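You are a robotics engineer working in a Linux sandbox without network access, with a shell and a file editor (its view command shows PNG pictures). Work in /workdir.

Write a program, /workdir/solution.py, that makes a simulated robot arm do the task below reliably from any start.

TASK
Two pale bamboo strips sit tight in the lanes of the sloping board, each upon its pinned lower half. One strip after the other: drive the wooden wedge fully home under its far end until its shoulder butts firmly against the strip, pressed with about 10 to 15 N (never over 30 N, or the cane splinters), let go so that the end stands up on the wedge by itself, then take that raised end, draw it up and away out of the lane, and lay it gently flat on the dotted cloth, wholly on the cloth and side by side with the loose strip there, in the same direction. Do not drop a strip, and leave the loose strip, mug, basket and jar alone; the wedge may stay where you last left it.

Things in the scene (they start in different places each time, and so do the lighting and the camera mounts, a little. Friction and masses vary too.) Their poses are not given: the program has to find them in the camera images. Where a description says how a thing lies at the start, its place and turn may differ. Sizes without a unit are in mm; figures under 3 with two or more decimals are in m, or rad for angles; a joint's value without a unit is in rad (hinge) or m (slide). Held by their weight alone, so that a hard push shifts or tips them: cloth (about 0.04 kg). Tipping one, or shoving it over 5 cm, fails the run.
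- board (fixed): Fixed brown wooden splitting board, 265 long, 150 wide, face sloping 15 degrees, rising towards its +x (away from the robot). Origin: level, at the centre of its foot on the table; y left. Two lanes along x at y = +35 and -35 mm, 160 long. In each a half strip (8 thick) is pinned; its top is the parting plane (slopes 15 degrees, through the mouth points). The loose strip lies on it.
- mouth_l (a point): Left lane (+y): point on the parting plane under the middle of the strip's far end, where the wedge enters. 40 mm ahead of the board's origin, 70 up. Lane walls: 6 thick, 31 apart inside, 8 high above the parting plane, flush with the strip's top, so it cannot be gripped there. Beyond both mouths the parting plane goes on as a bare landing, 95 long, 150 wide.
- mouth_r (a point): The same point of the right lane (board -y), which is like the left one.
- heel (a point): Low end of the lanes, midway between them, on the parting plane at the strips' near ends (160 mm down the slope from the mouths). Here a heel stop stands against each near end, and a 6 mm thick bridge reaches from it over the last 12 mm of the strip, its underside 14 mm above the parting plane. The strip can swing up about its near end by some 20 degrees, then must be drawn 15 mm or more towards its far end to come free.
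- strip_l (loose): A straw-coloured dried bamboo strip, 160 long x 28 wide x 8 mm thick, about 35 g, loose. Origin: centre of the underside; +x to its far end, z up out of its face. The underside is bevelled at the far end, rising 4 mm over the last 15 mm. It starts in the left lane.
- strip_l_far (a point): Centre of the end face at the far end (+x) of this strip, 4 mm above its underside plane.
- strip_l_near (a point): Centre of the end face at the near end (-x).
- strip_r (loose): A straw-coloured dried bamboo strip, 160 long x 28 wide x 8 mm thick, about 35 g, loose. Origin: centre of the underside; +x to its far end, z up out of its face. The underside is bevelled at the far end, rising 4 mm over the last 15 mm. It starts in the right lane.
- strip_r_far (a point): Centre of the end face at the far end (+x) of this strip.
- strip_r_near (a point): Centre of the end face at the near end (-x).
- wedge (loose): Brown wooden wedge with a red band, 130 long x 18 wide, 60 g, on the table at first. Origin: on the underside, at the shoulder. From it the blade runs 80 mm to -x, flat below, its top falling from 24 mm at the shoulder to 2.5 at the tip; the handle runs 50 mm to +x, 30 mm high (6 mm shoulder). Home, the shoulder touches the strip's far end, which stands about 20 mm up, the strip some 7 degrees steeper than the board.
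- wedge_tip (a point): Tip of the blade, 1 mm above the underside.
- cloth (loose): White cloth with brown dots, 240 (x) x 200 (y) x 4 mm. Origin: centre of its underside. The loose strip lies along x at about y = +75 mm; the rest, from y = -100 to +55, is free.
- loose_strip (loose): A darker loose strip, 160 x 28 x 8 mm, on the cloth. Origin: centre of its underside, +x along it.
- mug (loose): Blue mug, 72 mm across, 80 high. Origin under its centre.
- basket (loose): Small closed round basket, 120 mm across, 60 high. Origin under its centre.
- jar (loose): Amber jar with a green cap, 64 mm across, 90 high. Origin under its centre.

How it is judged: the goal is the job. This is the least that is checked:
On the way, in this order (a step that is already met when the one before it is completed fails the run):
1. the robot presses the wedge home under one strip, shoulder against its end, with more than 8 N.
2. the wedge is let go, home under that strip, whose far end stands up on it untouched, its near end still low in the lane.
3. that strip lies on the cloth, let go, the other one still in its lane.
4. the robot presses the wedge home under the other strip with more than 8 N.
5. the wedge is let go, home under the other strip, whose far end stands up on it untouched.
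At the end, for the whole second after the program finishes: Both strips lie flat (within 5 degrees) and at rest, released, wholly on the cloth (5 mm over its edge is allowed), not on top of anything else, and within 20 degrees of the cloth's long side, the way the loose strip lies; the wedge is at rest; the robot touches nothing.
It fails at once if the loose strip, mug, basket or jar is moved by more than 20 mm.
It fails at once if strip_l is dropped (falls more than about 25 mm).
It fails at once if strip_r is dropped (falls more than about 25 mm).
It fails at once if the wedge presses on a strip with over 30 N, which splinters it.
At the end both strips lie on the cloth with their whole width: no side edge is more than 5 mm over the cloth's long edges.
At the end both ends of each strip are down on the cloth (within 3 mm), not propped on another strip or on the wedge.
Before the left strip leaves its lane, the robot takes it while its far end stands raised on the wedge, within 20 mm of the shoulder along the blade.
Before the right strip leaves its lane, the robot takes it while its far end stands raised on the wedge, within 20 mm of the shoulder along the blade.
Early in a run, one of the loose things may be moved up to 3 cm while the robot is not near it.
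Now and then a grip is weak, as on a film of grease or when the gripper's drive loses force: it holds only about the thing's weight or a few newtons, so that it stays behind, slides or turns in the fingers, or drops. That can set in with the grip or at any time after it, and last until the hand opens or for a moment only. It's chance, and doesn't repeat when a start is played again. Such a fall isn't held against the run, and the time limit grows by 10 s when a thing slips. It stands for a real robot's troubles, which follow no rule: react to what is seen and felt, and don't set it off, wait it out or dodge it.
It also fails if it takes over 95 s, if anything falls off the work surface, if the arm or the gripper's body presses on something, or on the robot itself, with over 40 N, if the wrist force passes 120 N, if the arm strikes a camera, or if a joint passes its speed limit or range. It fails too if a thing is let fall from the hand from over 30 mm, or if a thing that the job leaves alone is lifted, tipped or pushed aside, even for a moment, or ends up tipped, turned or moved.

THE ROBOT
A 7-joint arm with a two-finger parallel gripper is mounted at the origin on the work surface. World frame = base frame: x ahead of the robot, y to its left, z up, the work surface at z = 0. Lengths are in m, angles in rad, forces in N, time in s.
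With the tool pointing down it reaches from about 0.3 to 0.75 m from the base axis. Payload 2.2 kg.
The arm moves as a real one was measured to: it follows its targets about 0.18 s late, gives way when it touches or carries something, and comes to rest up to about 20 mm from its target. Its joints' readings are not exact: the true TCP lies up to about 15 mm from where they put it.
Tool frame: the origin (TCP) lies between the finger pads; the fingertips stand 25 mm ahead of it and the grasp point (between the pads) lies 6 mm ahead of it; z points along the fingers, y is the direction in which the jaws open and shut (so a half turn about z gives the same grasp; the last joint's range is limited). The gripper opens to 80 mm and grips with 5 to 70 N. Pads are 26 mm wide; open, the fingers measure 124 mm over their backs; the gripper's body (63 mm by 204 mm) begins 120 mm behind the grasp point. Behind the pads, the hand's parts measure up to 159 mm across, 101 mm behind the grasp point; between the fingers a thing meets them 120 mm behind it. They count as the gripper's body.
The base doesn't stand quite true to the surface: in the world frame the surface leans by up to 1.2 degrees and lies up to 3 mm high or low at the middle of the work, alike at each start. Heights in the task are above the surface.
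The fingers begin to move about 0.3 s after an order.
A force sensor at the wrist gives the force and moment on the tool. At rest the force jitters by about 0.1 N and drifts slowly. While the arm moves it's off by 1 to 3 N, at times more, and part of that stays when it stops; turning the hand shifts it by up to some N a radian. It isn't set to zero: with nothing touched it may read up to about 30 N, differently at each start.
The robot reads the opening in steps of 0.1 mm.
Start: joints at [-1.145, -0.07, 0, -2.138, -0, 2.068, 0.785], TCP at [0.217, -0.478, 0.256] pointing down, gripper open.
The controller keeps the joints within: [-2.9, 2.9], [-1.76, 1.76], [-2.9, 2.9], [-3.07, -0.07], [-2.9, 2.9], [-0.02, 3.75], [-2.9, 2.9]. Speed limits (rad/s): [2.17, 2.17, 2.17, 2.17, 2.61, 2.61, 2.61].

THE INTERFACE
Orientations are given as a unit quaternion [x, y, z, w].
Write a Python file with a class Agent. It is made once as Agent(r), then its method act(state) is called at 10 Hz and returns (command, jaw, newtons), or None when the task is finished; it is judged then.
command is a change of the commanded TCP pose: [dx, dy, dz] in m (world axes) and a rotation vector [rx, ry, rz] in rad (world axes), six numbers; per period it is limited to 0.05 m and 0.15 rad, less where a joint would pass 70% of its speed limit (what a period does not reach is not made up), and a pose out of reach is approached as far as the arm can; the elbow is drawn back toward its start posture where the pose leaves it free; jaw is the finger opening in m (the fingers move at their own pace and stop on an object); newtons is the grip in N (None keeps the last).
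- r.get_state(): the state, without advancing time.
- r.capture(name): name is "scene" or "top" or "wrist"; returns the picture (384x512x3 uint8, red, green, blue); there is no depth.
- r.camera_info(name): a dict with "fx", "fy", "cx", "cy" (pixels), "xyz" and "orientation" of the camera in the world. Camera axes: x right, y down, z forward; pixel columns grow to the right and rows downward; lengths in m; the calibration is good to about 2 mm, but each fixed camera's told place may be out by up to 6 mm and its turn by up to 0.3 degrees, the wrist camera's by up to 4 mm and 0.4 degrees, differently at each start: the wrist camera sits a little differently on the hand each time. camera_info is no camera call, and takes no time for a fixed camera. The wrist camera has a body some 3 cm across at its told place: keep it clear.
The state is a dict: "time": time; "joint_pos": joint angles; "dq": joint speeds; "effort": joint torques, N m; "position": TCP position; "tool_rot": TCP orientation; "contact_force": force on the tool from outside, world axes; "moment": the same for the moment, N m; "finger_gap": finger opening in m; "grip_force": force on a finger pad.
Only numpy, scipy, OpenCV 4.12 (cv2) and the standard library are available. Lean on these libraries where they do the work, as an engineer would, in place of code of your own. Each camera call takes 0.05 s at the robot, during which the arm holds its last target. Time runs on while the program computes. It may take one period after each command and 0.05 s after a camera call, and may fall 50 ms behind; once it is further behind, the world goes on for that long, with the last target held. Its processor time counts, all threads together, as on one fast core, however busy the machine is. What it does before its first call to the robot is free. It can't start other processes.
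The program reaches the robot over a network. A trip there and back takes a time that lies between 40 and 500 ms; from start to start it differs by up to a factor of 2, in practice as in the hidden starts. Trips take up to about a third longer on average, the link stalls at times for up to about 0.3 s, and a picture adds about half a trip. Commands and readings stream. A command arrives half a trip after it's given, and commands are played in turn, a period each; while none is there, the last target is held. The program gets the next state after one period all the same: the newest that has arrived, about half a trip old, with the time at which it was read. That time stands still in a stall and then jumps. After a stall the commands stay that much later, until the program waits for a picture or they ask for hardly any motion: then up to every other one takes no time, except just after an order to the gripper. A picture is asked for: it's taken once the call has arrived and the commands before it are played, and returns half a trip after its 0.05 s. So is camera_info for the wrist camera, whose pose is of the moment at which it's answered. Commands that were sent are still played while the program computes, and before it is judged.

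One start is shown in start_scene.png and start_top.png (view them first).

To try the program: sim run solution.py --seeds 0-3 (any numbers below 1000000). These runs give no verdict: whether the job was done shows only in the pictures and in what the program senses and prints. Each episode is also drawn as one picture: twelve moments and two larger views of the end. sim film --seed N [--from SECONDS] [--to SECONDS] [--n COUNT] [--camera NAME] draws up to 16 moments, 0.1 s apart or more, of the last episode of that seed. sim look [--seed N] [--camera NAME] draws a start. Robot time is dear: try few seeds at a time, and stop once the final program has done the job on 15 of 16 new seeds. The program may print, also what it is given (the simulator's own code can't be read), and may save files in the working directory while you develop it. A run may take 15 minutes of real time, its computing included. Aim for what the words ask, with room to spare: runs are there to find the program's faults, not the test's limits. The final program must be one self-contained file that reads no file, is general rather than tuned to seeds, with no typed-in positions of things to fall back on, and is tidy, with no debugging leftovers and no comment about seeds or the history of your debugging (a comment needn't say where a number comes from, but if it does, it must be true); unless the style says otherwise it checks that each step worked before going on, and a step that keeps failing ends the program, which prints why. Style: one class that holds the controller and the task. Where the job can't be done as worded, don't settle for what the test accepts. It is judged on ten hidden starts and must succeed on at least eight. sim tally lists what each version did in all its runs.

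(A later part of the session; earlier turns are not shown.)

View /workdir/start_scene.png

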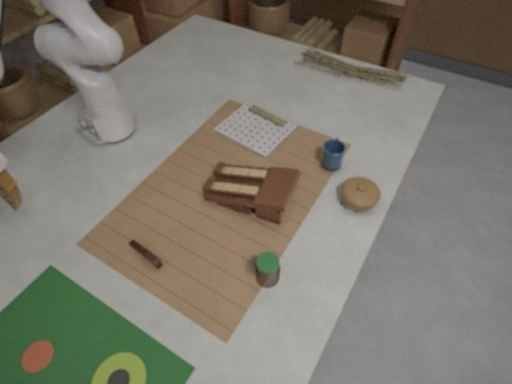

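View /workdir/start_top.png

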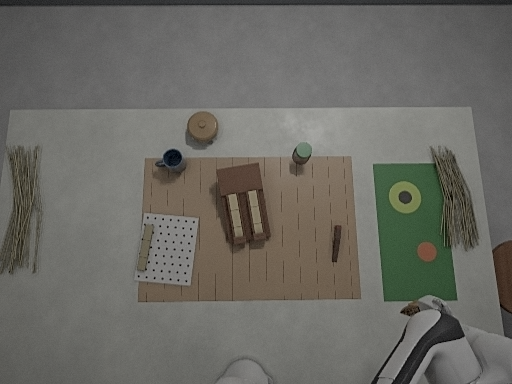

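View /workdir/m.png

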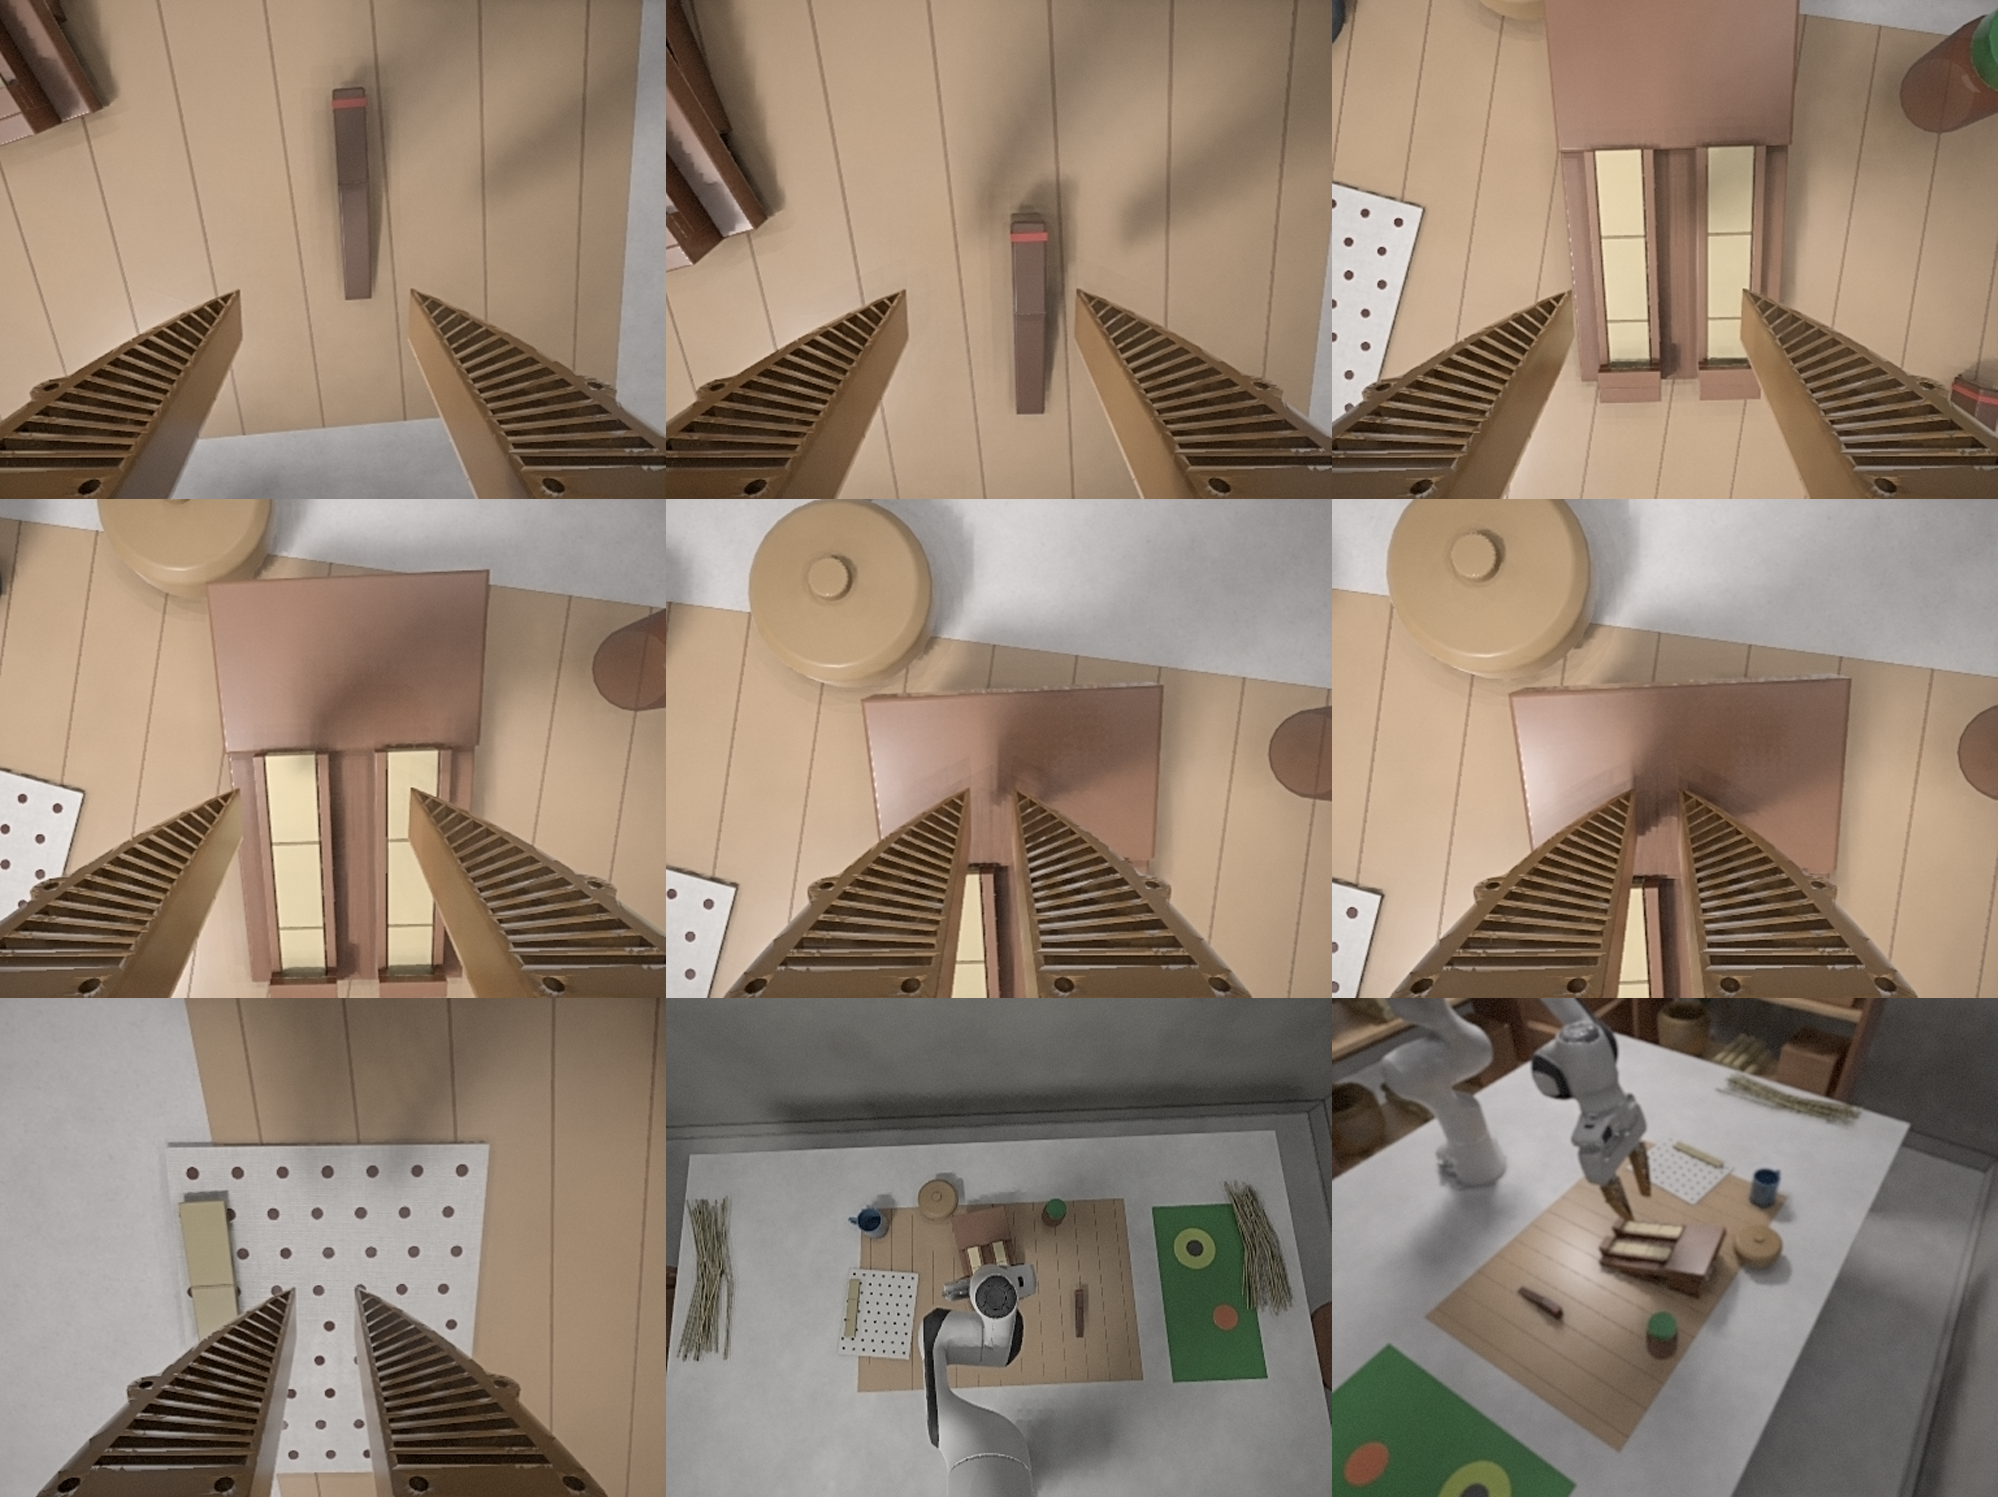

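```bash
cd /workdir; cat > a2.py <<'E'
import pickle,glob,numpy as np,cv2
from scipy.spatial.transform import Rotation as R
from scipy.optimize import least_squares
np.set_printoptions(precision=1,suppress=True,linewidth=200)
DH=[(0,.333,0),(0,0,-1),(0,.316,1),(.0825,0,1),(-.0825,.384,-1),(0,0,1),(.088,0,1)]
def fk(q):
    T=np.eye(4);Z=[];O=[]
    for (a,d,al),t in zip(DH,q):
        ca,sa=(1,0) if al==0 else (0,al);c,s=np.cos(t),np.sin(t)
        T=T@[[c,-s,0,a],[s*ca,c*ca,-sa,-d*sa],[s*sa,c*sa,ca,d*ca],[0,0,0,1]];Z.append(T[:3,2]);O.append(T[:3,3])
    return T,np.array(Z),np.array(O)
def jac(q,p):
    T,Z,O=fk(q); return np.vstack([np.cross(Z,p-O).T,Z.T])
if __name__=='__main__':
  img=np.full((1400,1800,3),255,np.uint8)
  for k,f in enumerate(sorted(glob.glob('d/p1_*'))):
    log,pics=pickle.load(open(f,'rb'))
    for i in (0,100,300):
        st=log[i][0];T=fk(st['joint_pos'])[0];print((st['position']-T[:3,3])@T[:3,:3]*1e3,st['joint_pos']*100)
    E=[];V=[]
    for i in range(4,len(log)):
        st=log[i][0];_,p,q,_=log[i-3]
        e=np.r_[p-st['position'],(R.from_quat(q)*R.from_quat(st['tool_rot']).inv()).as_rotvec()]
        E.append(np.linalg.pinv(jac(st['joint_pos'],st['position']))@e);V.append((log[i][0]['joint_pos']-log[i-1][0]['joint_pos'])*10)
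    E=np.array(E);V=np.array(V)
    for j in range(7):
        y=100+200*j
        for g in (-10,-5,0,5,10):cv2.line(img,(k*900,y+g*6),(k*900+900,y+g*6),(200,200,200))
        for A,sc,c in((E,6000,(0,0,255)),(V,600,(255,0,0))):
            cv2.polylines(img,[np.c_[k*900+np.arange(len(E))*2.4,y-np.clip(A[:,j]*sc,-95,95)].astype(np.int32)],False,c)
  cv2.imwrite('m.png',img)
E
python3 a2.py
```

View /workdir/m.png

```text
[ -0.   -0.  287.3] [-114.5   -7.1    0.  -214.1    0.   206.8   78.5]
[ -0.   -0.  287.3] [ -11.5    2.9   11.5 -237.1   10.3  264.9   50.9]
[ -0.   -0.  287.3] [   0.7   40.2    1.8 -199.2    8.1  263.9   56.1]
[ -0.   -0.  287.3] [-114.5   -7.1    0.  -214.1   -0.   206.8   78.5]
[ -0.   -0.  287.3] [ -15.9    6.4   11.5 -232.2   -8.4  263.4  100.7]
[ -0.   -0.  287.3] [  -4.2   44.2   -2.5 -192.5   -7.5  261.1  100.2]
```

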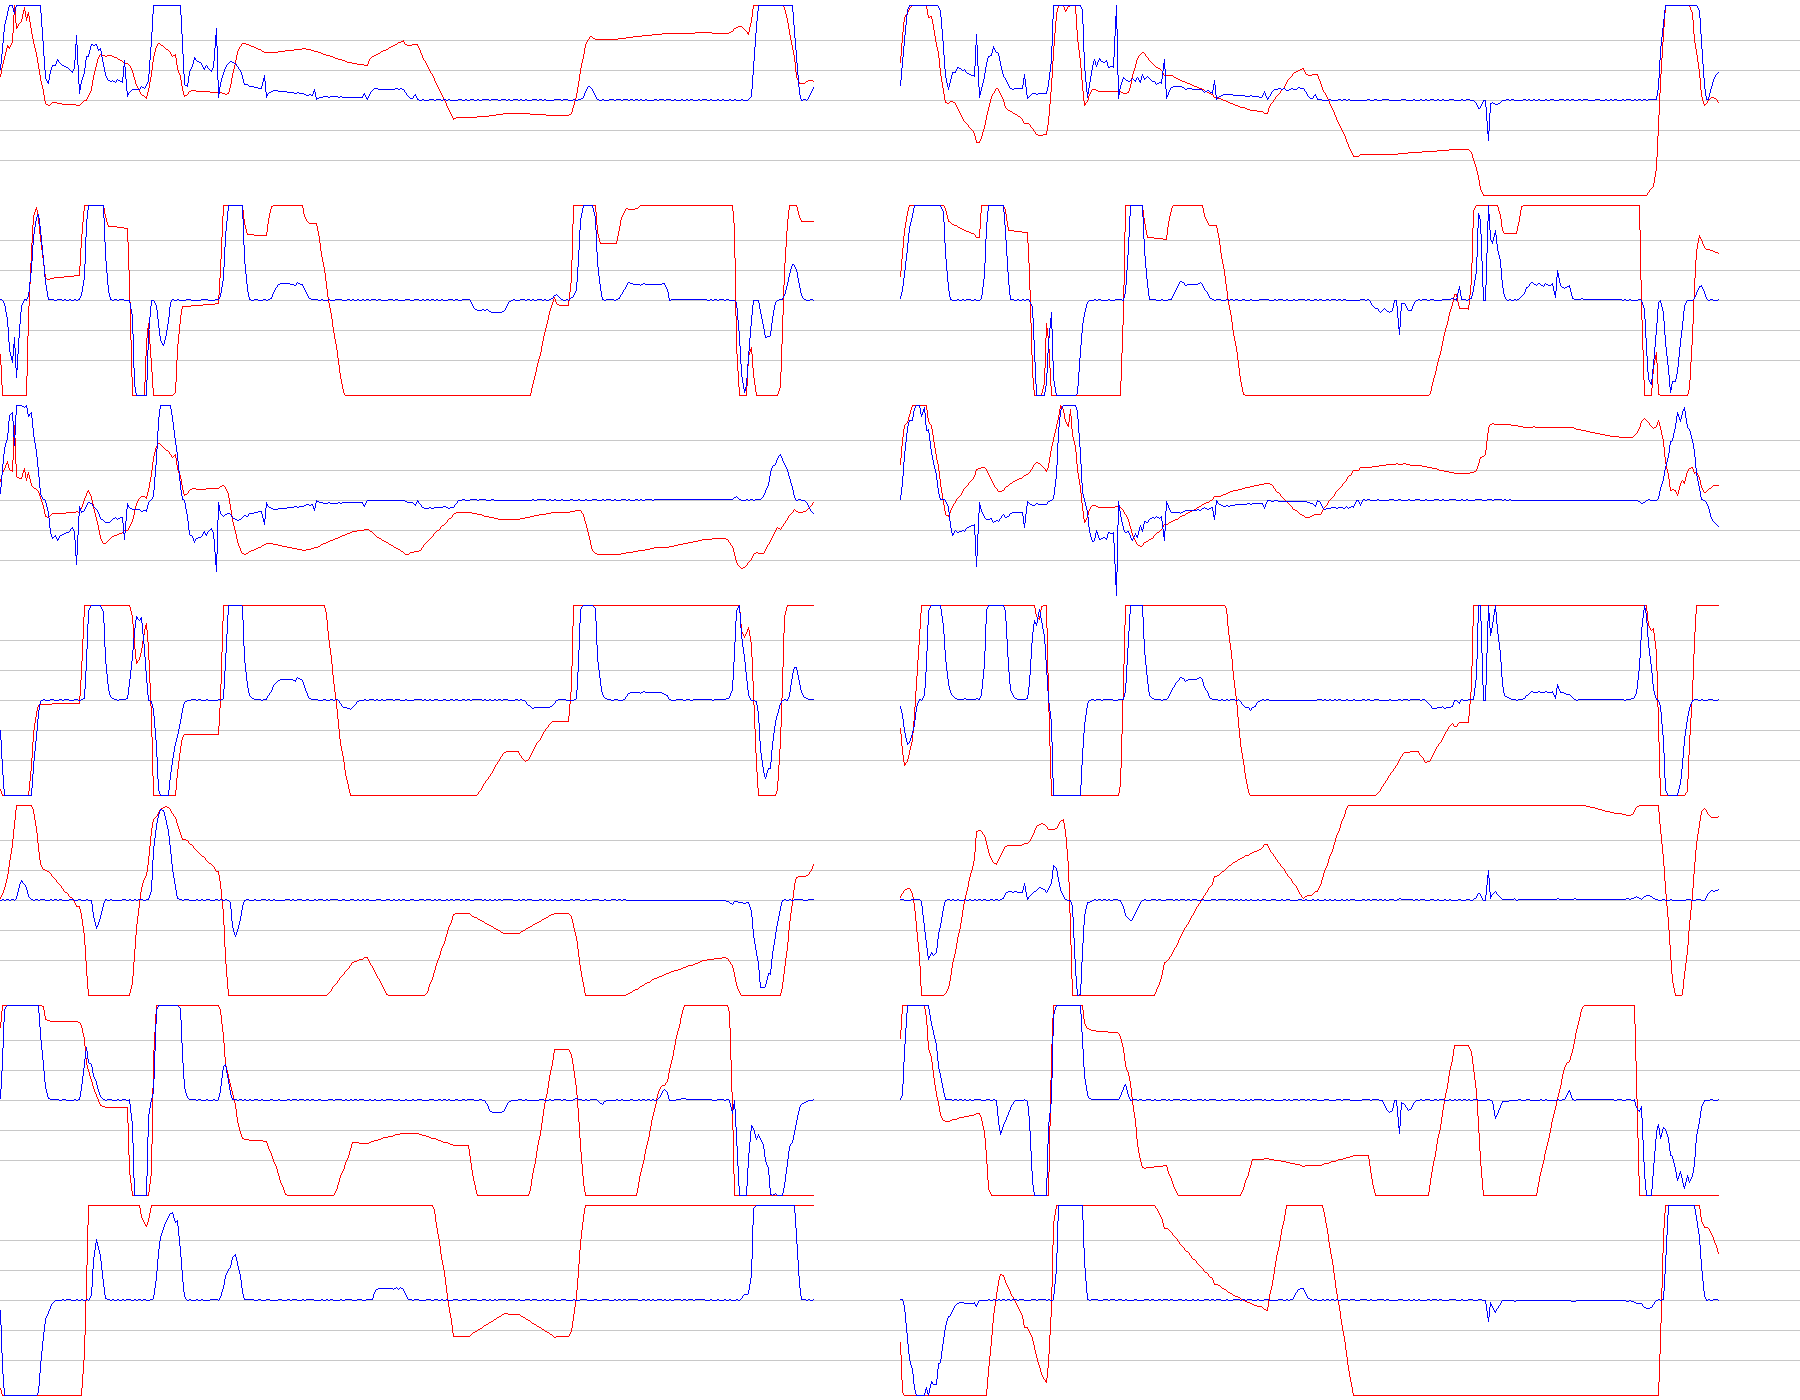

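```bash
cd /workdir; cat > a3.py <<'E'
from a2 import *
for k,f in enumerate(sorted(glob.glob('d/p1_*'))):
    log,pics=pickle.load(open(f,'rb'))
    E=[];V=[];Js=[];Ec=[]
    for i in range(6,len(log)-1):
        if abs(log[i+1][0]['time']-log[i-5][0]['time']-.6)>.04 or 280<i<320: continue
        st=log[i][0];_,p,q,_=log[i-2]
        e=np.r_[p-st['position'],(R.from_quat(q)*R.from_quat(st['tool_rot']).inv()).as_rotvec()]
        J=jac(st['joint_pos'],st['position'])
        E.append(np.linalg.pinv(J)@e);V.append((log[i+1][0]['joint_pos']-log[i-1][0]['joint_pos'])*5)
    E=np.array(E);V=np.array(V)
    for j in range(7):
        m=(abs(V[:,j])>.012)&(abs(V[:,j])<.4);A=np.c_[np.sign(V[m,j]),V[m,j],np.ones(m.sum())]
        x=np.linalg.lstsq(A,E[m,j])[0];print(j,m.sum(),x*1e3,(A@x-E[m,j]).std()*1e3)
E
python3 a3.py
cat > a4.py <<'E'
from a2 import *
ims=[pickle.load(open(f,'rb'))['wrist'][0] for f in sorted(glob.glob('d/p0_*'))]
log,pics=pickle.load(open(sorted(glob.glob('d/p1_*'))[0],'rb'))
ims=ims[:2]+[pics[2][1]]
cv2.imwrite('m.png',np.vstack([cv2.resize(i[210:384],None,fx=3.5,fy=3.5,interpolation=cv2.INTER_CUBIC) for i in ims])[...,::-1])
E
python3 a4.py
```

View /workdir/m.png

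```text
0 129 [  0.2 129.6   0.2] 6.874425907696095
1 104 [ 20.3 178.2  -6.8] 12.324014735273497
2 109 [  0.6 135.5   1.3] 5.771458611911066
3 108 [ 17.5 209.1   5.1] 12.977487378391997
4 35 [24.3 69.3 -5.3] 3.2699591461759288
5 64 [ 16.1 144.2  -5.4] 6.7133356950037975
6 60 [ 31.7 128.5  -5.2] 10.036931664368403
0 136 [  6.  153.2  -8.9] 5.808297262882223
1 102 [ 18.9 214.5  -7.3] 13.82027908479904
2 122 [  3.7 115.1   6.7] 4.760447240239034
3 97 [ 18.7 241.    3.1] 15.404020847047944
4 43 [17.9 90.9 -6.1] 4.526965215742998
5 59 [ 13.8 180.9  -5.3] 12.807398399032152
6 51 [ 22.4 168.5  -2.6] 8.25905096068913
```

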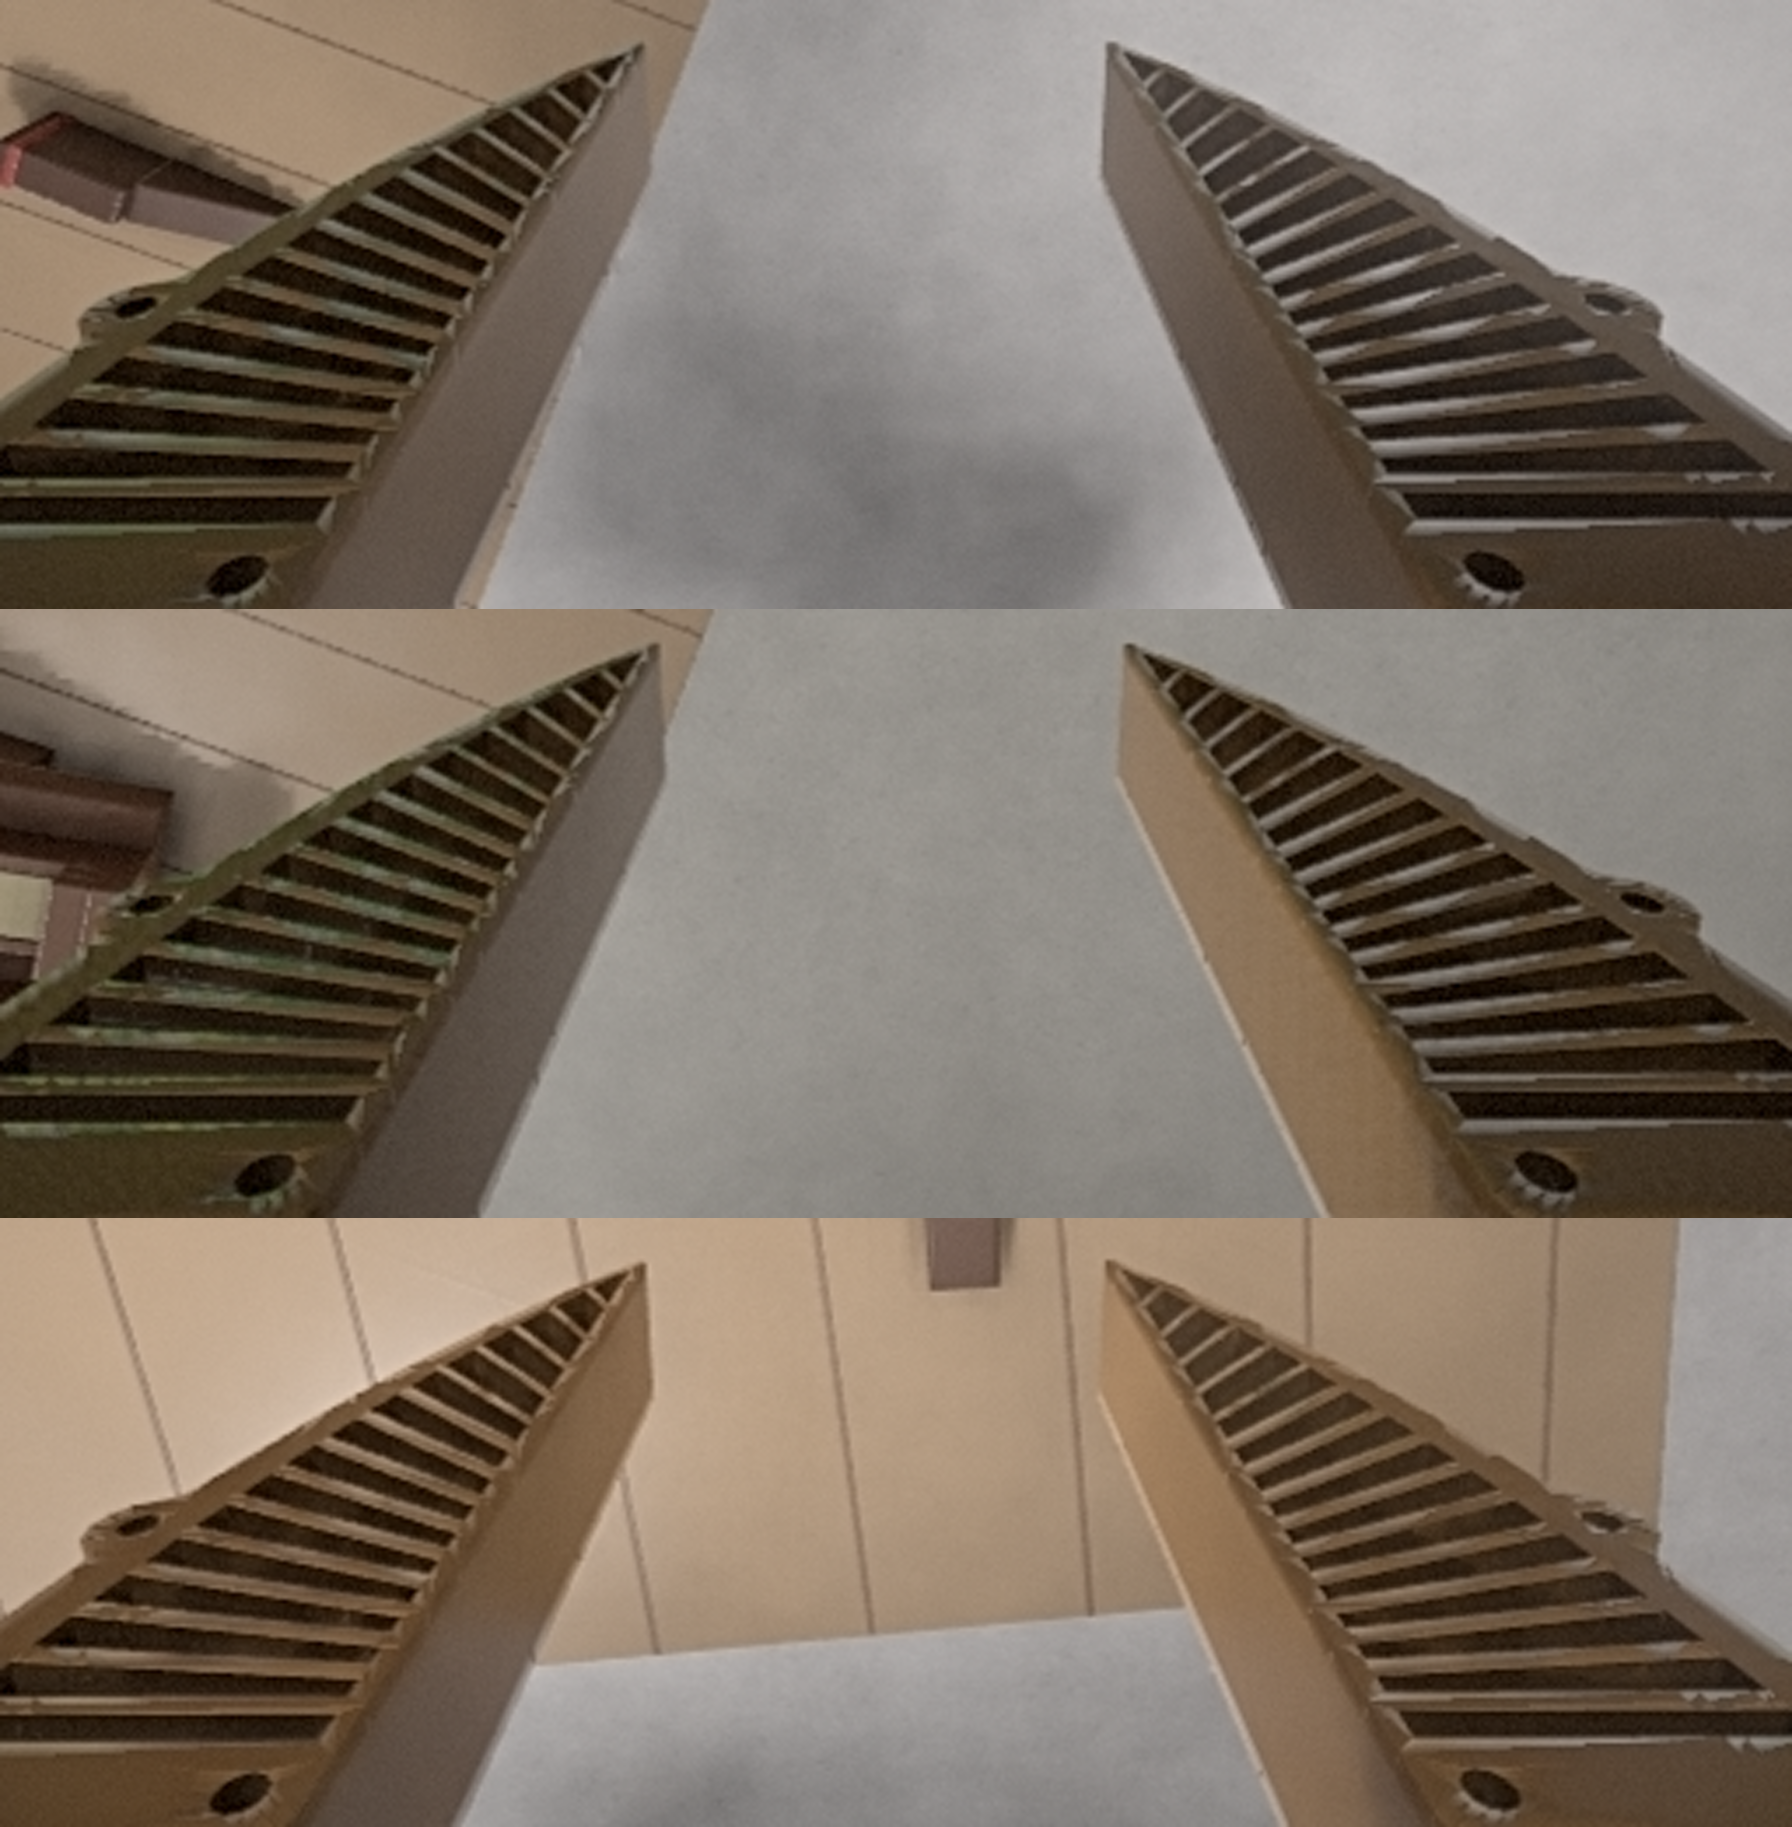

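```bash
cd /workdir; mkdir -p lk; for s in $(seq 100 123); do for c in wrist top; do f=$(sim look --seed $s --camera $c | awk '{print $2}'); mv $f lk/${c}_$s.png; done; done
cat > a5.py <<'E'
from a2 import *
def hole(im,u,v):
    g=np.log(im.astype('f').mean(2)+10)
    t=np.zeros((25,29),'f'); cv2.ellipse(t,(14,12),(9,6),-22 if u<256 else 22,0,360,-1,-1); t=cv2.GaussianBlur(t,(0,0),.8)[:19]
    g=cv2.copyMakeBorder(g,0,20,0,0,cv2.BORDER_REPLICATE)
    m=cv2.matchTemplate(g[v-12-14:v+7+14,u-14-22:u+15+22],t,cv2.TM_CCOEFF_NORMED)
    m=cv2.resize(m,None,fx=5,fy=5,interpolation=cv2.INTER_CUBIC)
    _,s,_,(c,r)=cv2.minMaxLoc(m); return u-22+(c-2)/5,v-14+(r-2)/5,s*100
H=[];T=[]
for f in sorted(glob.glob('lk/wrist*')):
    im=cv2.imread(f);h=np.r_[hole(im,73,372),hole(im,433,372)];H.append(h);print(h)
    for k in (0,3): im[min(383,round(h[k+1])),round(h[k])]=(0,0,255)
    T.append(cv2.resize(np.hstack([im[340:,40:110],im[340:,400:470]]),None,fx=3,fy=3))
print(np.median(H,0),np.mean(H,0))
cv2.imwrite('m.png',np.vstack([np.hstack(T[i:i+4]) for i in range(0,24,4)])*1.5)
for f in sorted(glob.glob('d/p1_*')):
    log,pics=pickle.load(open(f,'rb'))
    print(np.r_[hole(pics[2][1],73,372),hole(pics[2][1],433,372),hole(pics[-3][1],175,372),hole(pics[-3][1],330,372)],pics[-3][3]['finger_gap'])
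E
python3 a5.py
```

View /workdir/m.png

```text
[ 75.6 375.4  75.8 434.4 376.2  71.9]
[ 76.8 377.6  67.3 440.6 375.2  66.5]
[ 95.4 368.2  60.6 431.4 357.6  29.5]
[ 85.6 369.8  76.  442.4 370.2  75.2]
[ 71.6 377.6  61.8 433.6 376.6  63.2]
[ 89.4 366.4  72.5 452.2 364.6  67.9]
[ 76.8 369.8  76.3 442.4 368.8  73.7]
[ 85.4 363.2  74.1 437.8 360.4  75.5]
[ 93.6 386.4  74.7 428.6 368.6  71.8]
[ 90.  363.2  76.6 452.8 365.6  72.4]
[ 73.4 386.4  86.3 440.4 386.4  70.2]
[ 81.6 377.6  63.6 442.8 372.6  64.3]
[ 83.6 367.8  77.1 447.4 366.4  71.3]
[ 87.8 372.4  53.8 439.6 357.6  55.5]
[ 82.4 364.2  72.  431.4 363.2  69.5]
[ 94.2 383.6  68.7 418.4 386.4  65.5]
[ 79.2 371.6  68.8 431.  375.8  51.9]
[ 95.4 368.4  70.5 410.6 372.6  39.6]
[ 74.4 357.6  71.3 428.8 359.6  71. ]
[ 79.4 384.6  82.1 439.6 386.4  85.8]
[ 72.6 361.6  68.6 427.2 361.2  70.5]
[ 82.4 363.4  71.9 450.6 362.2  68.4]
[ 84.6 362.4  69.6 433.6 363.2  67.4]
[ 71.8 373.8  74.3 437.  373.   68. ]
[ 82.4 369.8  72.  437.4 368.7  68.9] [ 82.6 371.4  71.4 436.4 369.6  66.1]
[ 67.6 373.8  75.8 426.  372.   71.8 187.4 373.6  74.6 307.6 373.8  68.4] 0.020048
[ 83.2 378.6  79.8 442.6 376.2  77.  152.6 375.2  34.3 323.4 377.2  80. ] 0.020048
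[ WARN:0@1.149] global loadsave.cpp:1063 imwrite_ Unsupported depth image for selected encoder is fallbacked to CV_8U.
```

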